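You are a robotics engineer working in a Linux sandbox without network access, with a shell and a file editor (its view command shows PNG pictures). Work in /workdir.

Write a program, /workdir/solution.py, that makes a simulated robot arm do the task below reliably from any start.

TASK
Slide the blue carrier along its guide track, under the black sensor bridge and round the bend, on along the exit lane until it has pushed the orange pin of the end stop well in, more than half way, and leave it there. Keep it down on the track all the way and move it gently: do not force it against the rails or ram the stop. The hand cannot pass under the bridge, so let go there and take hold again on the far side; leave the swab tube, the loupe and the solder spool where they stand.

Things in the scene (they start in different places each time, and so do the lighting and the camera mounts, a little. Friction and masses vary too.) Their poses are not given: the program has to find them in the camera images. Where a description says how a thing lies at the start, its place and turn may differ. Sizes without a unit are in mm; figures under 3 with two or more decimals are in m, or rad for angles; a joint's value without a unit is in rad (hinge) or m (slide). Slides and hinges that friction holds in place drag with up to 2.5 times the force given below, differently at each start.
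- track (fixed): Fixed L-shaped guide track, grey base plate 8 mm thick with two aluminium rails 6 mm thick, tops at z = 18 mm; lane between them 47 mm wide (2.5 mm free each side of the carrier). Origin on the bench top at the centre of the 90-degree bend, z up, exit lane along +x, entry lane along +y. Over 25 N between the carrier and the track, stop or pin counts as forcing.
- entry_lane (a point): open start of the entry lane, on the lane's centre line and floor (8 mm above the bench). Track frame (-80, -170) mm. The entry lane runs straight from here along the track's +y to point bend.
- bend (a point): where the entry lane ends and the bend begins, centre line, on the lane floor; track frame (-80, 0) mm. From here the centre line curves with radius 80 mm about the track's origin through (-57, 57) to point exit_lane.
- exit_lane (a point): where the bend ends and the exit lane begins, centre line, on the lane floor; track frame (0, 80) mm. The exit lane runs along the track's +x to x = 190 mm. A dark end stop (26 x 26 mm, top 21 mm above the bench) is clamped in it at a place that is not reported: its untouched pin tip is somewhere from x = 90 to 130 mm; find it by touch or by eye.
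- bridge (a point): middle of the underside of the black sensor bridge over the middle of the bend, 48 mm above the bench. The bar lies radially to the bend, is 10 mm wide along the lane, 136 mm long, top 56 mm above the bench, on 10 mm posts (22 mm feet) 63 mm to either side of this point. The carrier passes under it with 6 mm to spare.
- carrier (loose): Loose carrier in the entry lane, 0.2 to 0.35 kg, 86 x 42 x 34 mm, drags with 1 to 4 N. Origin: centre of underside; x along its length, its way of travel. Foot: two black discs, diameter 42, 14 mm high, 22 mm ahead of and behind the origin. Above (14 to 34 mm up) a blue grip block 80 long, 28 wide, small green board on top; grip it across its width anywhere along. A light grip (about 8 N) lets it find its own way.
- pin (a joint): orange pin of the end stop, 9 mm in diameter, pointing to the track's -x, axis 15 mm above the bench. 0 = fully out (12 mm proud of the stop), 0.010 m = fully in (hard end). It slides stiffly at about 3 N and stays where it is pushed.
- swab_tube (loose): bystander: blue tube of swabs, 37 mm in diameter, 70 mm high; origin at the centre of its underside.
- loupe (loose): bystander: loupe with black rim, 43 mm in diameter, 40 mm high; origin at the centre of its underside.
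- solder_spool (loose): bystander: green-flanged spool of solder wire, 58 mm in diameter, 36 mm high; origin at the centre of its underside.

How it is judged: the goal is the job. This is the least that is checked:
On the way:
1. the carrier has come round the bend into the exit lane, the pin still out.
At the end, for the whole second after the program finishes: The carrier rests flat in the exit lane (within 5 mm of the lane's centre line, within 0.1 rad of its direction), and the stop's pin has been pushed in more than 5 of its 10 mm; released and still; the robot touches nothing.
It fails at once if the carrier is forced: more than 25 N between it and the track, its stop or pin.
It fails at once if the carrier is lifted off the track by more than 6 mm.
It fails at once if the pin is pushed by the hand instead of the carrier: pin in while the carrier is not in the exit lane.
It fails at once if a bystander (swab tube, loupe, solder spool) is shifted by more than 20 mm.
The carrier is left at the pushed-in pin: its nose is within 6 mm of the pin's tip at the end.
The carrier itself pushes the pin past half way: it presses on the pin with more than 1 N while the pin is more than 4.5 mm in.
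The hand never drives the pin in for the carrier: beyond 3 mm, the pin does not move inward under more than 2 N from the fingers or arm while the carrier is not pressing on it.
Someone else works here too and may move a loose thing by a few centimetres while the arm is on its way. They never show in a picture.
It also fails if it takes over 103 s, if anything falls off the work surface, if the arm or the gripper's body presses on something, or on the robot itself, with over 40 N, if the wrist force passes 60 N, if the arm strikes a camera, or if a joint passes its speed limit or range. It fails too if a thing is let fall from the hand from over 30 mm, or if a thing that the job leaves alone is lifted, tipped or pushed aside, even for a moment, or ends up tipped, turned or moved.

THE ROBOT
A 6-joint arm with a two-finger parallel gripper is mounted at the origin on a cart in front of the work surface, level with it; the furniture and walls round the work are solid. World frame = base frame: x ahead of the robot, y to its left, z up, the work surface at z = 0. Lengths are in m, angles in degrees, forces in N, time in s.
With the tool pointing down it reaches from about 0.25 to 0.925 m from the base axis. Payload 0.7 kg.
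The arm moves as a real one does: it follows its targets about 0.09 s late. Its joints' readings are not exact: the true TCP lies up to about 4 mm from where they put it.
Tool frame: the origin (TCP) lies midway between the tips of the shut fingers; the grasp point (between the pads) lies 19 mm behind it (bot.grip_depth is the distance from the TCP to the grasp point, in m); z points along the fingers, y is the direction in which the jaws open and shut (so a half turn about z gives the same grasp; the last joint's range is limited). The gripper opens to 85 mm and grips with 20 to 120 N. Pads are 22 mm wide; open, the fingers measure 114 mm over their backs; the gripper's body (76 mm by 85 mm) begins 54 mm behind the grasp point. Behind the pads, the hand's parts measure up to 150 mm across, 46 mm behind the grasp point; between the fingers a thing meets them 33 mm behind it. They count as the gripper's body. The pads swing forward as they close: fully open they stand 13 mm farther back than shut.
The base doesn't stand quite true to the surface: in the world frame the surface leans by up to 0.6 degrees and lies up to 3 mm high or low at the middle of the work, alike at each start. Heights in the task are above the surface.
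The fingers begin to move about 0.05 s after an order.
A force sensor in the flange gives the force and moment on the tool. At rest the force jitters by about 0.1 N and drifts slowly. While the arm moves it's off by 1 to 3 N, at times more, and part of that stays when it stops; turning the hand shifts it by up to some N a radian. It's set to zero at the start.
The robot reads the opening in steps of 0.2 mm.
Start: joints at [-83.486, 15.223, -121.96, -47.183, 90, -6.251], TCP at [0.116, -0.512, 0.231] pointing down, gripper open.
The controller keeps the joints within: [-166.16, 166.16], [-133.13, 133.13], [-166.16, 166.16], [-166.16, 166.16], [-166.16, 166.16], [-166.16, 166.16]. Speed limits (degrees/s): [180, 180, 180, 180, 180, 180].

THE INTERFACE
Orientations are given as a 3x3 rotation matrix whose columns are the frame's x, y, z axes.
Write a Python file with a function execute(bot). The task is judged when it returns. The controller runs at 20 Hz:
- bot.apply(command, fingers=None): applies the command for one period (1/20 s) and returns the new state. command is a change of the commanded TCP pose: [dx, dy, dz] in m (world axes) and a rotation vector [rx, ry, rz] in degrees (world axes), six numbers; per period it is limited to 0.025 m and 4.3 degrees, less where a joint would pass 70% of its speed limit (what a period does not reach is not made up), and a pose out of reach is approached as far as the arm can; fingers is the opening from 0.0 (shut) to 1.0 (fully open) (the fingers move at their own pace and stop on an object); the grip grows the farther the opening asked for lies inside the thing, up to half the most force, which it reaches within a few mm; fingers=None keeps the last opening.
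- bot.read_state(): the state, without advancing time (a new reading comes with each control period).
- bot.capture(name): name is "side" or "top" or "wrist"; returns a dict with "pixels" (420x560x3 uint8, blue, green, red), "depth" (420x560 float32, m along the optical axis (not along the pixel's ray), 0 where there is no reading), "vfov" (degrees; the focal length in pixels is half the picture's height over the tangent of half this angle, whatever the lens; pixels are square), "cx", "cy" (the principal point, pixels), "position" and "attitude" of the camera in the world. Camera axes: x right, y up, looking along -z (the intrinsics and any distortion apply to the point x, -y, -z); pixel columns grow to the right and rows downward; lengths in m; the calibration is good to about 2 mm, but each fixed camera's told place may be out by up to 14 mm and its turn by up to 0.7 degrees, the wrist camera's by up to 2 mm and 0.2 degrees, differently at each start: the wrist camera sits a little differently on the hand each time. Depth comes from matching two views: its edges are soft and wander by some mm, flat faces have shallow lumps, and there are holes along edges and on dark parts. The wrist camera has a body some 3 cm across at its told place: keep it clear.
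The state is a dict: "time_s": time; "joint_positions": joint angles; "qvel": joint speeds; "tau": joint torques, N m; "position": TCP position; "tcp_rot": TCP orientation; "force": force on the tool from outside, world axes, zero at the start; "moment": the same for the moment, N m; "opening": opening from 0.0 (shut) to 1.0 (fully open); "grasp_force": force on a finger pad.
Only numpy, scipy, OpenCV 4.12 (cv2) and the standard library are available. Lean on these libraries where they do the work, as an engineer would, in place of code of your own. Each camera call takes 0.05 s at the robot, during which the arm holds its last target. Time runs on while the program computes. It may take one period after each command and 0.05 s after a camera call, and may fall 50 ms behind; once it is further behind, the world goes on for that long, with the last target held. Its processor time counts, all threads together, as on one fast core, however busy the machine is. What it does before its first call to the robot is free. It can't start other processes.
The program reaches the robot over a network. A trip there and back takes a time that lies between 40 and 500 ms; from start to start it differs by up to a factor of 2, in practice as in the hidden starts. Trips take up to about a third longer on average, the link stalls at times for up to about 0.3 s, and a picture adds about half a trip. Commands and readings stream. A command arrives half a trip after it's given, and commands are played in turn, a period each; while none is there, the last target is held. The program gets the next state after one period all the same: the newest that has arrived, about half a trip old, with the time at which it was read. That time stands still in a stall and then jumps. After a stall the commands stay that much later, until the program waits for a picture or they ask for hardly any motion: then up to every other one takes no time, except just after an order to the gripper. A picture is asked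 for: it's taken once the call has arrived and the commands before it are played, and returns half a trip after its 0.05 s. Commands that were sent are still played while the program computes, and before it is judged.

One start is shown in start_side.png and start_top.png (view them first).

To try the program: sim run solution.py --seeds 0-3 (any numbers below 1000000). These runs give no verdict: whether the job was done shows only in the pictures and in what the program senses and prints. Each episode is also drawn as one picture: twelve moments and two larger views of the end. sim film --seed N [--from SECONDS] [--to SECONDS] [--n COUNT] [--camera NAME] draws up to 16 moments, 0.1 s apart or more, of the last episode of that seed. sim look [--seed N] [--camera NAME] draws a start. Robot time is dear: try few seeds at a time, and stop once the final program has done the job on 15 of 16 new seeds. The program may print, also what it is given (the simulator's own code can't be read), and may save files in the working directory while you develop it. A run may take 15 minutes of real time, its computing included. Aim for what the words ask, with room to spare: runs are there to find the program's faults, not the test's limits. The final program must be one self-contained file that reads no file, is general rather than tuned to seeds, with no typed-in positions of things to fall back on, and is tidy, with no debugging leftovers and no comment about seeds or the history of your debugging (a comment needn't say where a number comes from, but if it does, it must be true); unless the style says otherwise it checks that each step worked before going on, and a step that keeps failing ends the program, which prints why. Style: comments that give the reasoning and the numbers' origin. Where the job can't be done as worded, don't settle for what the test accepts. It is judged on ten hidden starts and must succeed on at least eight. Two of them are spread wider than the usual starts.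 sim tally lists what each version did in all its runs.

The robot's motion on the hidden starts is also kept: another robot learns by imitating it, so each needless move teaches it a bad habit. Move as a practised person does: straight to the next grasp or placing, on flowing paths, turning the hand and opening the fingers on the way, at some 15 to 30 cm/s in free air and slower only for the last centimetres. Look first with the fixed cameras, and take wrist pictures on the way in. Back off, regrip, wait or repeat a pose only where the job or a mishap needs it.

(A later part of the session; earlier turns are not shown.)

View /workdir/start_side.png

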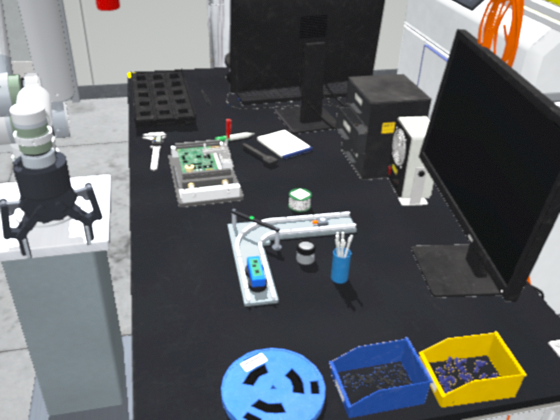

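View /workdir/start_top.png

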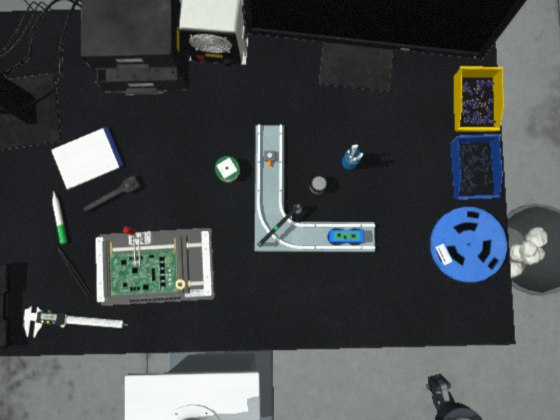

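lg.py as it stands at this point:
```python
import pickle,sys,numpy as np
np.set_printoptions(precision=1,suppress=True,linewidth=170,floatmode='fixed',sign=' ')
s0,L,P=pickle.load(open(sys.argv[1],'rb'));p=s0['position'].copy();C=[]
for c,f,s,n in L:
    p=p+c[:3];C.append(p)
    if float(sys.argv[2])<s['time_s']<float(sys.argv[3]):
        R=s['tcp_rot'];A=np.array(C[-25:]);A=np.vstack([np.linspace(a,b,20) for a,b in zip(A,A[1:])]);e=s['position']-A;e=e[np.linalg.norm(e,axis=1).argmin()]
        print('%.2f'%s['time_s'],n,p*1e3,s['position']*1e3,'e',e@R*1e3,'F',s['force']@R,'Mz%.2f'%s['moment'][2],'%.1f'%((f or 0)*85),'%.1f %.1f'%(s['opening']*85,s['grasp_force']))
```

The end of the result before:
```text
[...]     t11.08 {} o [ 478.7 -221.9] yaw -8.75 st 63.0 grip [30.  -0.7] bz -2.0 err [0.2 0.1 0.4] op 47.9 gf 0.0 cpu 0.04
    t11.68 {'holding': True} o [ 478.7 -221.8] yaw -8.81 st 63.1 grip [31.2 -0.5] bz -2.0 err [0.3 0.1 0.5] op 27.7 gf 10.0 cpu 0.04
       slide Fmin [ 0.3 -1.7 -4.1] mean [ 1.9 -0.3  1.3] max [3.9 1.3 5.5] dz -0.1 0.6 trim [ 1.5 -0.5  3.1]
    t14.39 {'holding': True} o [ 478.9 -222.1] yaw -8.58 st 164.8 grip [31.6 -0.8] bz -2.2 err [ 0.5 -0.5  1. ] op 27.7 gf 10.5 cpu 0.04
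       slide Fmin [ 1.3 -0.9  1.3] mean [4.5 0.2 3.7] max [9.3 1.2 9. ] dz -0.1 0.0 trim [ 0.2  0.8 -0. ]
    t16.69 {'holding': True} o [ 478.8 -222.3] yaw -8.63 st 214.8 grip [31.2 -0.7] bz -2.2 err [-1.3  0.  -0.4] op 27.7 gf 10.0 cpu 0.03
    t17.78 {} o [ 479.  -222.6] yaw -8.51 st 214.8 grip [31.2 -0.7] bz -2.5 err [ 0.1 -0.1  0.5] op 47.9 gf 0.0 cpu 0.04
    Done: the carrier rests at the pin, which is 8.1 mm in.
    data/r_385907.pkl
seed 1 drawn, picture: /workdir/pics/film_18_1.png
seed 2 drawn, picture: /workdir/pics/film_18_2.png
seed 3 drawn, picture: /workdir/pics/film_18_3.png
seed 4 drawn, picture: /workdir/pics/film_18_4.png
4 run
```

```bash
cd /workdir; python3 lg.py data/r_389575.pkl 5.3 9.3 | awk 'NR%2';python3 lg.py data/r_389575.pkl 11.2 15.5; python3 - <<'E'
import pickle,numpy as np,cv2
s0,L,P=pickle.load(open('data/r_389575.pkl','rb'))
np.set_printoptions(precision=2,suppress=True,linewidth=170)
for c,f,s,n in L[::2]:
    if 5.3<s['time_s']<9.2 or 11.7<s['time_s']<13: print('%.2f'%s['time_s'],s['joint_positions'][:4],s['tau'][:4],s['force'][2].round(1),np.degrees(s['tcp_rot'][2,:2]))
cv2.imwrite('m.png',np.hstack([P[i][0]['pixels'] for i in(4,5,6)]))
E
```

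View /workdir/m.png

```text
5.43 4 [ 420.3 -288.2   25.5] [ 420.5 -288.5   26.1] e [-0.2  0.2 -0.0] F [-0.5 -2.3 -0.8] Mz0.03 0.0 27.7 8.3
5.53 4 [ 420.4 -287.6   25.6] [ 420.5 -288.5   26.1] e [-0.2  0.2 -0.0] F [-0.3 -2.0 -0.8] Mz0.04 0.0 27.7 8.3
5.63 4 [ 420.5 -285.8   25.7] [ 420.5 -288.5   26.1] e [-0.2  0.2 -0.0] F [-0.8 -2.0 -0.8] Mz0.02 0.0 27.7 8.3
5.73 4 [ 420.4 -283.0   25.9] [ 420.4 -288.4   26.1] e [-0.1  0.0 -0.0] F [-2.7 -1.4 -0.6] Mz0.00 0.0 27.7 8.3
5.83 4 [ 420.3 -280.0   26.1] [ 419.7 -287.8   26.1] e [ 0.5 -0.6 -0.0] F [-3.6 -0.9 -1.4] Mz-0.01 0.0 27.7 8.4
5.93 4 [ 420.2 -276.0   26.4] [ 419.0 -286.3   26.1] e [ 0.2 -1.4 -0.5] F [-3.8 -2.3 -4.5] Mz0.03 0.0 27.7 8.8
6.03 4 [ 419.9 -270.5   26.8] [ 419.2 -283.0   26.1] e [ 0.1 -1.3 -0.2] F [-4.5 -3.2 -7.3] Mz0.03 0.0 27.7 9.1
6.12 4 [ 419.4 -263.8   27.1] [ 419.3 -279.9   26.1] e [ 0.1 -1.0 -0.0] F [-5.7 -2.7 -9.2] Mz0.02 0.0 27.7 9.3
6.22 4 [ 418.7 -256.8   27.4] [ 419.0 -274.1   26.2] e [ 0.2 -1.0  0.4] F [-5.5 -3.6 -7.5] Mz0.02 0.0 27.7 9.1
6.33 4 [ 418.2 -249.8   27.5] [ 418.3 -266.6   26.2] e [-0.0 -1.3  0.8] F [-4.6 -3.0 -5.5] Mz0.01 0.0 27.7 9.0
6.43 4 [ 417.6 -242.8   27.6] [ 417.5 -259.4   26.2] e [ 0.1 -1.5  1.1] F [-5.2 -2.3 -5.4] Mz0.01 0.0 27.7 9.0
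6.53 4 [ 417.1 -235.9   27.8] [ 416.9 -252.9   26.3] e [ 0.0 -1.5  1.2] F [-4.3 -3.6 -5.1] Mz0.00 0.0 27.7 9.0
6.62 4 [ 416.5 -228.9   27.9] [ 416.4 -246.4   26.3] e [ 0.0 -1.5  1.3] F [-4.1 -1.8 -6.3] Mz-0.00 0.0 27.7 8.9
6.73 4 [ 415.9 -221.9   28.0] [ 415.7 -238.2   26.3] e [ 0.0 -1.6  1.4] F [-4.0 -2.1 -4.9] Mz0.00 0.0 27.7 8.9
6.82 4 [ 415.3 -215.2   28.1] [ 415.1 -232.3   26.4] e [ 0.1 -1.6  1.5] F [-4.8 -2.6 -4.1] Mz0.00 0.0 27.7 8.8
6.93 4 [ 414.8 -209.2   28.1] [ 414.2 -223.5   26.4] e [ 0.1 -1.8  1.6] F [-3.9 -2.1 -1.0] Mz-0.00 0.0 27.7 8.5
7.03 4 [ 414.3 -203.9   28.0] [ 413.5 -216.3   26.5] e [-0.0 -1.9  1.6] F [-4.0 -1.8  2.8] Mz-0.00 0.0 27.7 8.2
7.12 4 [ 413.8 -199.0   27.8] [ 413.1 -209.4   26.7] e [-0.1 -1.6  1.3] F [-2.5 -1.7  5.6] Mz0.01 0.0 27.7 8.1
7.23 4 [ 413.1 -194.0   27.4] [ 413.4 -203.7   27.4] e [-0.1 -0.9  0.6] F [-3.5 -1.6  4.7] Mz0.02 0.0 27.7 8.0
7.32 4 [ 412.2 -189.1   27.0] [ 413.5 -199.7   27.9] e [ 0.0 -0.4 -0.1] F [-2.5 -3.1  4.5] Mz0.02 0.0 27.7 8.0
7.43 4 [ 411.2 -184.2   26.7] [ 413.3 -194.4   28.7] e [ 0.0  0.2 -1.3] F [-2.5 -2.2  5.0] Mz0.02 0.0 27.7 8.1
7.53 4 [ 410.1 -179.3   26.1] [ 413.0 -191.8   29.0] e [ 0.2  0.3 -1.7] F [-3.0 -1.6  4.9] Mz0.01 0.0 27.7 8.0
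7.62 4 [ 409.0 -174.4   25.7] [ 412.4 -188.6   29.4] e [ 0.2  0.3 -2.4] F [-2.4 -3.8  4.3] Mz0.11 0.0 27.7 8.6
7.73 4 [ 408.0 -169.5   25.3] [ 411.5 -183.5   29.3] e [ 0.4  0.4 -2.7] F [-3.6 -3.2  3.3] Mz0.07 0.0 27.7 8.5
7.83 4 [ 407.1 -164.6   25.0] [ 410.5 -178.6   28.9] e [ 0.5  0.5 -2.8] F [-3.9 -2.4  2.4] Mz0.06 0.0 27.7 8.6
7.93 4 [ 406.3 -159.6   24.8] [ 409.7 -173.8   28.6] e [ 0.5  0.7 -3.0] F [-2.7 -4.1  0.2] Mz0.08 0.0 27.7 8.7
8.02 4 [ 405.8 -154.5   24.6] [ 409.0 -169.8   28.4] e [ 0.6  0.8 -3.1] F [-4.1 -3.2 -0.3] Mz0.05 0.0 27.7 8.6
8.13 4 [ 405.7 -149.4   24.4] [ 408.1 -164.1   28.2] e [ 0.6  0.9 -3.2] F [-5.1 -2.6  1.3] Mz0.03 0.0 27.7 8.5
8.22 4 [ 405.9 -144.4   24.2] [ 407.6 -159.5   28.0] e [ 0.6  1.1 -3.2] F [-3.4 -2.6  1.2] Mz0.04 0.0 27.7 8.5
8.32 4 [ 406.4 -139.3   24.1] [ 407.2 -154.5   27.9] e [ 0.7  1.2 -3.2] F [-4.0 -1.7  0.8] Mz0.02 0.0 27.7 8.5
8.43 4 [ 407.3 -134.3   24.0] [ 407.2 -149.4   27.7] e [ 0.8  1.3 -3.2] F [-4.8 -1.4  0.5] Mz0.03 0.0 27.7 8.5
8.53 4 [ 408.3 -129.6   23.9] [ 407.5 -143.9   27.4] e [ 0.7  1.4 -3.2] F [-4.3 -1.1  1.0] Mz0.02 0.0 27.7 8.5
8.63 4 [ 409.3 -126.2   23.8] [ 408.1 -138.8   27.3] e [ 0.7  1.5 -3.2] F [-3.6 -2.0  0.6] Mz0.03 0.0 27.7 8.5
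8.73 4 [ 409.7 -124.8   23.7] [ 409.1 -133.8   27.2] e [ 0.7  1.6 -3.2] F [-3.1 -2.1  1.6] Mz0.03 0.0 27.7 8.5
8.82 4 [ 409.7 -124.5   23.6] [ 410.1 -129.8   27.1] e [ 0.7  1.6 -3.3] F [-4.0 -2.2  1.0] Mz0.02 0.0 27.7 8.5
8.93 4 [ 409.7 -124.5   23.6] [ 411.0 -126.6   27.1] e [ 0.8  1.6 -3.3] F [-3.4 -0.6  0.0] Mz0.03 48.0 27.7 8.6
9.03 4 [ 409.7 -124.5   23.6] [ 411.4 -125.8   26.9] e [ 0.9  1.7 -3.2] F [-4.6 -1.9 -6.9] Mz0.08 48.0 27.7 9.7
11.28 6 [448.5 -79.7  27.1] [448.4 -79.7  27.5] e [-0.1 -0.1 -0.0] F [-2.8 -1.2  0.7] Mz0.00 35.5 47.9 0.0
11.32 6 [448.5 -79.7  27.1] [448.4 -79.7  27.5] e [-0.0 -0.1  0.0] F [-2.9 -1.1  1.1] Mz0.01 31.5 47.9 0.0
11.38 6 [448.5 -79.7  27.1] [448.4 -79.7  27.5] e [-0.0 -0.1  0.0] F [-2.6 -1.4  0.8] Mz-0.00 29.5 47.9 0.0
11.43 6 [448.5 -79.7  27.1] [448.5 -79.7  27.5] e [-0.0 -0.0 -0.0] F [-2.9 -1.3  1.0] Mz0.01 28.5 42.0 0.0
11.47 6 [448.5 -79.7  27.1] [448.5 -79.7  27.5] e [-0.0 -0.0 -0.0] F [-2.7 -1.5  1.1] Mz0.01 27.5 34.8 0.0
11.53 6 [448.5 -79.7  27.1] [448.5 -79.7  27.5] e [-0.0  0.0 -0.0] F [-2.7 -1.2  1.1] Mz0.01 27.5 29.8 0.1
11.57 6 [448.5 -79.7  27.1] [448.7 -79.8  27.6] e [ 0.1  0.1 -0.0] F [-2.8 -2.0  0.8] Mz0.00 27.5 28.7 0.0
11.62 6 [448.5 -79.7  27.1] [448.7 -79.8  27.7] e [ 0.1  0.2 -0.0] F [-2.9 -2.2 -1.3] Mz0.02 27.5 27.7 11.6
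11.90 7 [448.5 -79.7  27.1] [448.8 -79.8  27.7] e [ 0.1  0.2 -0.0] F [-3.3 -2.2 -1.3] Mz0.01 0.0 27.7 12.5
11.94 7 [448.6 -79.5  27.1] [448.8 -79.8  27.7] e [ 0.1  0.2 -0.0] F [-3.3 -2.6 -1.5] Mz0.01 0.0 27.7 12.5
12.00 7 [448.9 -79.2  27.0] [448.8 -79.8  27.7] e [ 0.1  0.2 -0.0] F [-2.9 -2.1 -1.6] Mz0.01 0.0 27.7 12.5
12.05 7 [449.5 -78.7  27.0] [448.8 -79.8  27.7] e [ 0.1  0.2 -0.0] F [-3.2 -2.2 -1.2] Mz0.01 0.0 27.7 12.5
12.10 7 [450.3 -78.1  27.0] [448.8 -79.8  27.7] e [ 0.1  0.3 -0.0] F [-3.1 -1.2 -1.0] Mz0.03 0.0 27.7 12.6
12.15 7 [451.4 -77.4  27.0] [448.9 -79.8  27.7] e [ 0.1  0.3  0.0] F [-3.1 -1.5  0.3] Mz0.02 0.0 27.7 12.4
12.20 7 [452.6 -76.6  27.0] [449.1 -79.9  27.7] e [ 0.3  0.6  0.0] F [-3.4 -1.8  2.8] Mz0.02 0.0 27.7 12.3
12.24 7 [453.9 -75.9  26.8] [449.6 -80.1  27.8] e [ 0.5  1.1 -0.0] F [-3.4 -0.9  2.3] Mz0.02 0.0 27.7 12.3
12.29 7 [455.2 -75.2  26.7] [450.4 -79.9  27.8] e [-0.1  1.4 -0.7] F [-3.1 -1.3  2.0] Mz0.02 0.0 27.7 12.4
12.35 7 [456.6 -74.5  26.7] [451.6 -79.2  27.7] e [-0.4  1.6 -0.7] F [-3.9 -1.6 -0.9] Mz0.01 0.0 27.7 12.7
12.40 7 [458.1 -73.8  26.7] [453.0 -78.6  27.7] e [-0.5  1.8 -0.7] F [-4.4 -1.3 -3.4] Mz0.02 0.0 27.7 12.8
12.45 7 [459.9 -73.1  26.9] [454.4 -77.9  27.7] e [-0.5  1.9 -0.8] F [-4.4 -1.1 -3.2] Mz0.02 0.0 27.7 13.0
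12.50 7 [462.0 -72.3  26.9] [455.8 -77.3  27.7] e [-0.5  2.0 -0.9] F [-4.8 -1.1 -5.7] Mz0.02 0.0 27.7 13.1
12.53 7 [464.2 -71.5  27.0] [456.6 -77.0  27.6] e [-0.6  2.1 -0.9] F [-5.5 -1.7 -7.4] Mz0.02 0.0 27.7 13.2
12.60 7 [466.5 -70.8  27.1] [459.0 -76.0  27.6] e [-0.7  2.3 -0.9] F [ -6.9  -1.6 -11.8] Mz0.02 0.0 27.7 13.6
12.64 7 [468.9 -70.1  27.4] [460.6 -75.5  27.6] e [-0.9  2.4 -0.7] F [ -7.4  -0.5 -14.6] Mz0.00 0.0 27.7 13.9
12.69 7 [471.3 -69.5  27.8] [462.7 -74.9  27.6] e [-0.9  2.5 -0.7] F [ -8.1  -2.9 -18.6] Mz0.03 0.0 27.7 14.2
12.75 7 [471.3 -69.5  27.8] [465.3 -74.1  27.6] e [-1.0  2.6 -0.5] F [ -7.6  -0.7 -15.9] Mz0.03 48.0 27.7 14.1
12.80 7 [471.3 -69.5  27.8] [467.5 -73.3  27.6] e [-0.9  2.6 -0.4] F [ -7.6  -0.9 -14.6] Mz0.02 48.0 27.7 13.9
12.84 7 [471.3 -69.5  27.8] [469.3 -72.7  27.6] e [-0.9  2.4 -0.2] F [ -6.9  -1.4 -12.6] Mz0.02 48.0 27.7 13.7
12.89 7 [471.3 -69.5  27.8] [470.8 -71.8  27.3] e [-0.7  2.1  0.4] F [-1.8 -0.2  2.0] Mz0.01 48.0 30.1 0.0
13.17 8 [471.2 -69.5  27.8] [470.9 -70.3  27.0] e [-0.2  0.7  0.7] F [-2.9 -0.9  0.8] Mz-0.01 0.0 47.9 0.0
13.22 8 [471.1 -69.7  27.7] [471.1 -70.2  27.4] e [-0.3  0.4  0.3] F [-3.0 -0.5  0.7] Mz-0.00 0.0 47.9 0.0
13.27 8 [470.8 -70.0  27.6] [471.2 -70.1  27.6] e [ 0.1  0.4 -0.0] F [-3.3 -0.5  1.5] Mz0.00 0.0 47.9 0.0
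13.32 8 [470.4 -70.4  27.4] [471.3 -70.1  27.9] e [ 0.0  0.4 -0.2] F [-3.1 -0.6  0.8] Mz-0.00 0.0 47.9 0.0
13.38 8 [470.0 -70.7  27.2] [471.3 -70.1  28.0] e [-0.0  0.5 -0.3] F [-2.4 -0.5  1.1] Mz0.01 0.0 47.9 0.0
13.43 8 [469.7 -71.0  27.1] [471.3 -70.1  28.0] e [-0.0  0.5 -0.3] F [-3.1 -0.8  0.9] Mz0.00 0.0 47.9 0.0
13.47 8 [469.5 -71.2  27.0] [471.3 -70.1  28.0] e [-0.0  0.5 -0.3] F [-2.8 -0.4  1.0] Mz-0.01 0.0 47.9 0.0
13.53 8 [469.5 -71.2  27.0] [471.3 -70.1  28.0] e [-0.0  0.5 -0.3] F [-2.3 -0.5  1.5] Mz0.01 0.0 47.9 0.0
13.79 9 [469.5 -71.2  27.0] [471.3 -70.1  28.6] e [-0.2  0.5 -0.8] F [-3.2 -0.7 -0.0] Mz0.01 35.5 47.9 0.0
13.84 9 [469.5 -71.2  27.0] [471.0 -70.1  28.5] e [-0.2  0.3 -0.8] F [-2.7 -0.6  0.7] Mz0.01 31.5 47.9 0.0
13.88 9 [469.5 -71.2  27.0] [470.8 -70.3  28.5] e [-0.3  0.3 -0.9] F [-2.6 -0.8  0.7] Mz0.00 29.5 47.9 0.0
13.94 9 [469.5 -71.2  27.0] [470.6 -70.5  28.5] e [-0.3  0.3 -1.0] F [-2.6 -1.1  0.8] Mz-0.00 28.5 43.2 0.0
13.99 9 [469.5 -71.2  27.0] [470.5 -70.8  28.5] e [-0.3  0.4 -1.1] F [-2.5 -0.8  0.5] Mz0.01 27.5 35.9 0.0
14.04 9 [469.5 -71.2  27.0] [470.4 -71.1  28.5] e [-0.3  0.6 -1.1] F [-2.5  0.2 -0.1] Mz0.02 27.5 30.1 0.6
14.08 9 [469.5 -71.2  27.0] [470.4 -71.3  28.6] e [-0.3  0.7 -1.2] F [-2.7 -1.7  0.8] Mz0.00 27.5 28.7 0.2
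14.12 9 [469.5 -71.2  27.0] [470.5 -71.4  28.6] e [-0.3  0.9 -1.3] F [-2.7 -0.9 -1.6] Mz-0.01 27.5 28.0 8.3
14.42 10 [469.5 -71.2  27.0] [470.4 -71.5  28.6] e [-0.3  0.9 -1.4] F [-1.6 -2.0 -4.0] Mz0.01 0.0 27.7 12.8
14.47 10 [469.6 -71.1  27.1] [470.4 -71.5  28.6] e [-0.3  0.9 -1.3] F [-1.8 -2.4 -5.6] Mz0.01 0.0 27.7 13.0
14.52 10 [470.0 -70.8  27.3] [470.4 -71.5  28.6] e [ 0.0  0.8 -1.3] F [-2.1 -2.6 -6.3] Mz0.01 0.0 27.7 13.1
14.56 10 [470.6 -70.6  27.5] [470.4 -71.5  28.6] e [-0.5  0.7 -1.2] F [-1.9 -2.8 -5.9] Mz0.02 0.0 27.7 13.1
14.62 10 [471.6 -70.3  27.6] [470.4 -71.5  28.6] e [-0.5  0.7 -1.2] F [-1.8 -2.8 -6.4] Mz0.01 0.0 27.7 13.1
14.66 10 [472.9 -69.9  27.8] [470.4 -71.5  28.6] e [-0.5  0.7 -1.2] F [-2.0 -2.4 -6.2] Mz0.03 0.0 27.7 13.2
14.72 10 [474.3 -69.6  27.9] [470.4 -71.6  28.6] e [-0.5  0.8 -1.2] F [-2.8 -0.8 -5.6] Mz0.06 0.0 27.7 13.4
14.77 10 [475.8 -69.4  27.9] [470.4 -71.6  28.6] e [-0.5  0.8 -1.2] F [-2.7  0.0 -7.6] Mz0.06 0.0 27.7 13.7
14.82 10 [477.3 -69.2  28.0] [470.6 -71.7  28.5] e [-0.5  0.9 -1.1] F [ -6.0  -1.7 -16.6] Mz0.04 0.0 27.7 14.2
14.87 10 [477.3 -69.2  28.0] [471.3 -71.9  28.4] e [-0.5  1.3 -0.9] F [ -7.9  -2.1 -18.4] Mz0.03 48.0 27.7 12.4
14.92 10 [477.3 -69.2  28.0] [472.2 -72.1  28.1] e [-0.5  1.8 -0.4] F [ -6.0  -1.7 -12.1] Mz0.02 48.0 27.7 8.4
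14.93 10 [477.3 -69.2  28.0] [472.4 -72.1  27.9] e [-0.6  1.9 -0.3] F [ -6.9  -3.0 -15.2] Mz0.02 48.0 27.7 8.6
14.93 10 [477.3 -69.2  28.0] [472.4 -72.1  27.9] e [-0.6  1.9 -0.3] F [ -6.9  -3.0 -15.2] Mz0.02 48.0 27.7 8.6
15.47 11 [477.2 -69.2  28.0] [476.3 -69.5  27.2] e [-0.0  0.2  0.8] F [-2.5 -0.1  1.2] Mz-0.01 0.0 47.9 0.0
5.43 [ -40.89   44.18 -132.76  -86.97] [ -7.59 -15.13  -1.04  -3.24] 0.8 [-0.01  0.02]
5.53 [ -40.89   44.18 -132.76  -86.97] [ -7.84 -15.17  -1.04  -3.21] 0.8 [-0.01  0.02]
5.63 [ -40.89   44.18 -132.76  -86.97] [ -7.15 -15.29  -1.47  -3.2 ] 0.8 [-0.01  0.02]
5.73 [ -40.89   44.18 -132.79  -87.  ] [ -2.85 -16.22  -2.11  -3.25] 0.6 [-0.02  0.02]
5.83 [ -40.89   44.18 -132.95  -87.16] [  5.82 -18.36  -2.54  -2.95] 1.4 [-0.03  0.03]
5.93 [ -40.8    44.17 -133.2   -87.43] [  9.02 -21.6   -3.09  -2.41] 4.5 [-0.05  0.03]
6.03 [ -40.51   44.17 -133.5   -87.75] [  8.24 -24.73  -3.76  -1.93] 7.3 [-0.07  0.05]
6.12 [ -40.23   44.17 -133.79  -88.06] [  8.86 -27.73  -4.5   -1.56] 9.2 [-0.08  0.06]
6.22 [ -39.74   44.13 -134.34  -88.54] [  8.85 -27.62  -4.5   -1.73] 7.5 [-0.06  0.04]
6.33 [ -39.13   44.07 -135.08  -89.16] [  8.27 -28.1   -4.1   -1.94] 5.5 [-0.01 -0.01]
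6.43 [ -38.53   44.03 -135.81  -89.78] [  8.06 -28.19  -3.83  -2.12] 5.4 [ 0.03 -0.05]
6.53 [ -37.97   44.01 -136.45  -90.38] [  8.05 -28.24  -3.84  -2.19] 5.1 [ 0.05 -0.06]
6.62 [ -37.4    44.01 -137.07  -90.99] [  8.04 -28.45  -3.92  -2.17] 6.3 [ 0.06 -0.07]
6.73 [ -36.66   44.01 -137.85  -91.74] [  7.99 -28.87  -3.97  -2.22] 4.9 [ 0.08 -0.09]
6.82 [ -36.13   44.01 -138.41  -92.27] [  7.93 -28.98  -3.87  -2.38] 4.1 [ 0.1  -0.12]
6.93 [ -35.32   43.99 -139.2   -92.94] [  7.9  -30.33  -3.33  -2.98] 1.0 [ 0.16 -0.19]
7.03 [ -34.65   43.96 -139.81  -93.43] [  6.98 -31.75  -2.37  -3.75] -2.8 [ 0.22 -0.26]
7.12 [ -33.97   43.96 -140.38  -93.98] [  6.57 -32.88  -1.89  -4.14] -5.6 [ 0.23 -0.28]
7.23 [ -33.36   43.95 -140.87  -94.6 ] [  6.72 -31.5   -2.26  -4.12] -4.7 [ 0.14 -0.17]
7.32 [ -32.93   43.95 -141.22  -95.08] [  6.89 -28.04  -2.37  -4.12] -4.5 [ 0.06 -0.08]
7.43 [ -32.37   43.95 -141.74  -95.77] [  6.04 -21.79  -2.15  -4.03] -5.0 [-0.05  0.06]
7.53 [ -32.12   43.95 -141.99  -96.06] [  7.57 -17.98  -2.68  -4.32] -4.9 [-0.07  0.09]
7.62 [ -31.82   43.97 -142.37  -96.53] [  8.23 -12.31  -1.87  -4.43] -4.3 [-0.12  0.16]
7.73 [ -31.32   44.1  -142.9   -97.25] [  7.22 -12.81  -2.21  -4.27] -3.3 [-0.13  0.21]
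7.83 [ -30.85   44.28 -143.39  -97.96] [  7.32 -12.76  -2.46  -4.1 ] -2.4 [-0.13  0.25]
7.93 [ -30.37   44.45 -143.87  -98.64] [  7.44 -12.11  -2.63  -4.  ] -0.2 [-0.14  0.3 ]
8.02 [ -29.96   44.58 -144.25  -99.2 ] [  7.49 -11.95  -2.95  -3.81] 0.3 [-0.13  0.34]
8.13 [ -29.37   44.76 -144.78  -99.91] [  7.44 -11.89  -3.1   -3.8 ] -1.3 [-0.11  0.36]
8.22 [ -28.88   44.88 -145.15 -100.43] [  7.55 -11.69  -3.34  -3.72] -1.2 [-0.09  0.39]
8.32 [ -28.31   45.01 -145.52 -100.93] [  7.57 -11.64  -3.3   -3.67] -0.8 [-0.06  0.4 ]
8.43 [ -27.72   45.13 -145.82 -101.36] [  7.56 -11.72  -3.31  -3.68] -0.5 [-0.03  0.41]
8.53 [ -27.05   45.24 -146.08 -101.73] [  7.53 -11.99  -3.4   -3.67] -1.0 [-0.    0.41]
8.63 [ -26.4    45.32 -146.27 -101.99] [  7.53 -11.71  -3.34  -3.64] -0.6 [0.03 0.4 ]
8.73 [ -25.75   45.37 -146.38 -102.16] [  7.27 -11.73  -3.33  -3.57] -1.6 [0.06 0.4 ]
8.82 [ -25.19   45.41 -146.43 -102.25] [  6.28 -11.57  -3.36  -3.6 ] -1.0 [0.08 0.4 ]
8.93 [ -24.76   45.43 -146.44 -102.29] [  5.74 -10.72  -3.49  -3.48] -0.0 [0.1  0.41]
9.03 [ -24.63   45.49 -146.44 -102.4 ] [ 6.76 -8.89 -3.68 -2.66] 6.9 [0.11 0.45]
11.90 [ -17.29   44.16 -141.87  -96.07] [  0.08 -15.2    5.45  -3.21] 1.3 [0.02 0.04]
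12.00 [ -17.29   44.16 -141.87  -96.07] [ -0.29 -15.37   5.49  -3.27] 1.6 [0.02 0.03]
12.10 [ -17.29   44.16 -141.87  -96.07] [  0.5  -15.3    5.86  -3.08] 1.0 [0.02 0.04]
12.20 [ -17.29   44.16 -141.83  -96.07] [  5.44 -15.83   6.46  -2.18] -2.8 [0.03 0.07]
12.29 [ -17.24   44.16 -141.65  -95.93] [  8.3  -17.42   6.36  -1.73] -2.0 [0.05 0.1 ]
12.40 [ -16.98   44.16 -141.28  -95.6 ] [  7.44 -17.88   6.13  -1.17] 3.4 [0.07 0.14]
12.50 [ -16.72   44.16 -140.88  -95.26] [  7.63 -18.61   6.08  -0.74] 5.6 [0.1  0.19]
12.60 [ -16.45   44.15 -140.42  -94.85] [  8.12 -22.38   6.15  -0.01] 11.8 [0.14 0.24]
12.69 [ -16.18   44.15 -139.87  -94.36] [  8.49 -25.     5.96   0.8 ] 18.5 [0.17 0.29]
12.80 [ -15.84   44.07 -139.1   -93.48] [  8.2  -25.43   5.96   0.41] 14.6 [0.16 0.26]
12.89 [ -15.56   43.99 -138.49  -92.61] [  5.28 -28.16   4.45  -1.55] -2.0 [0.07 0.11]
```

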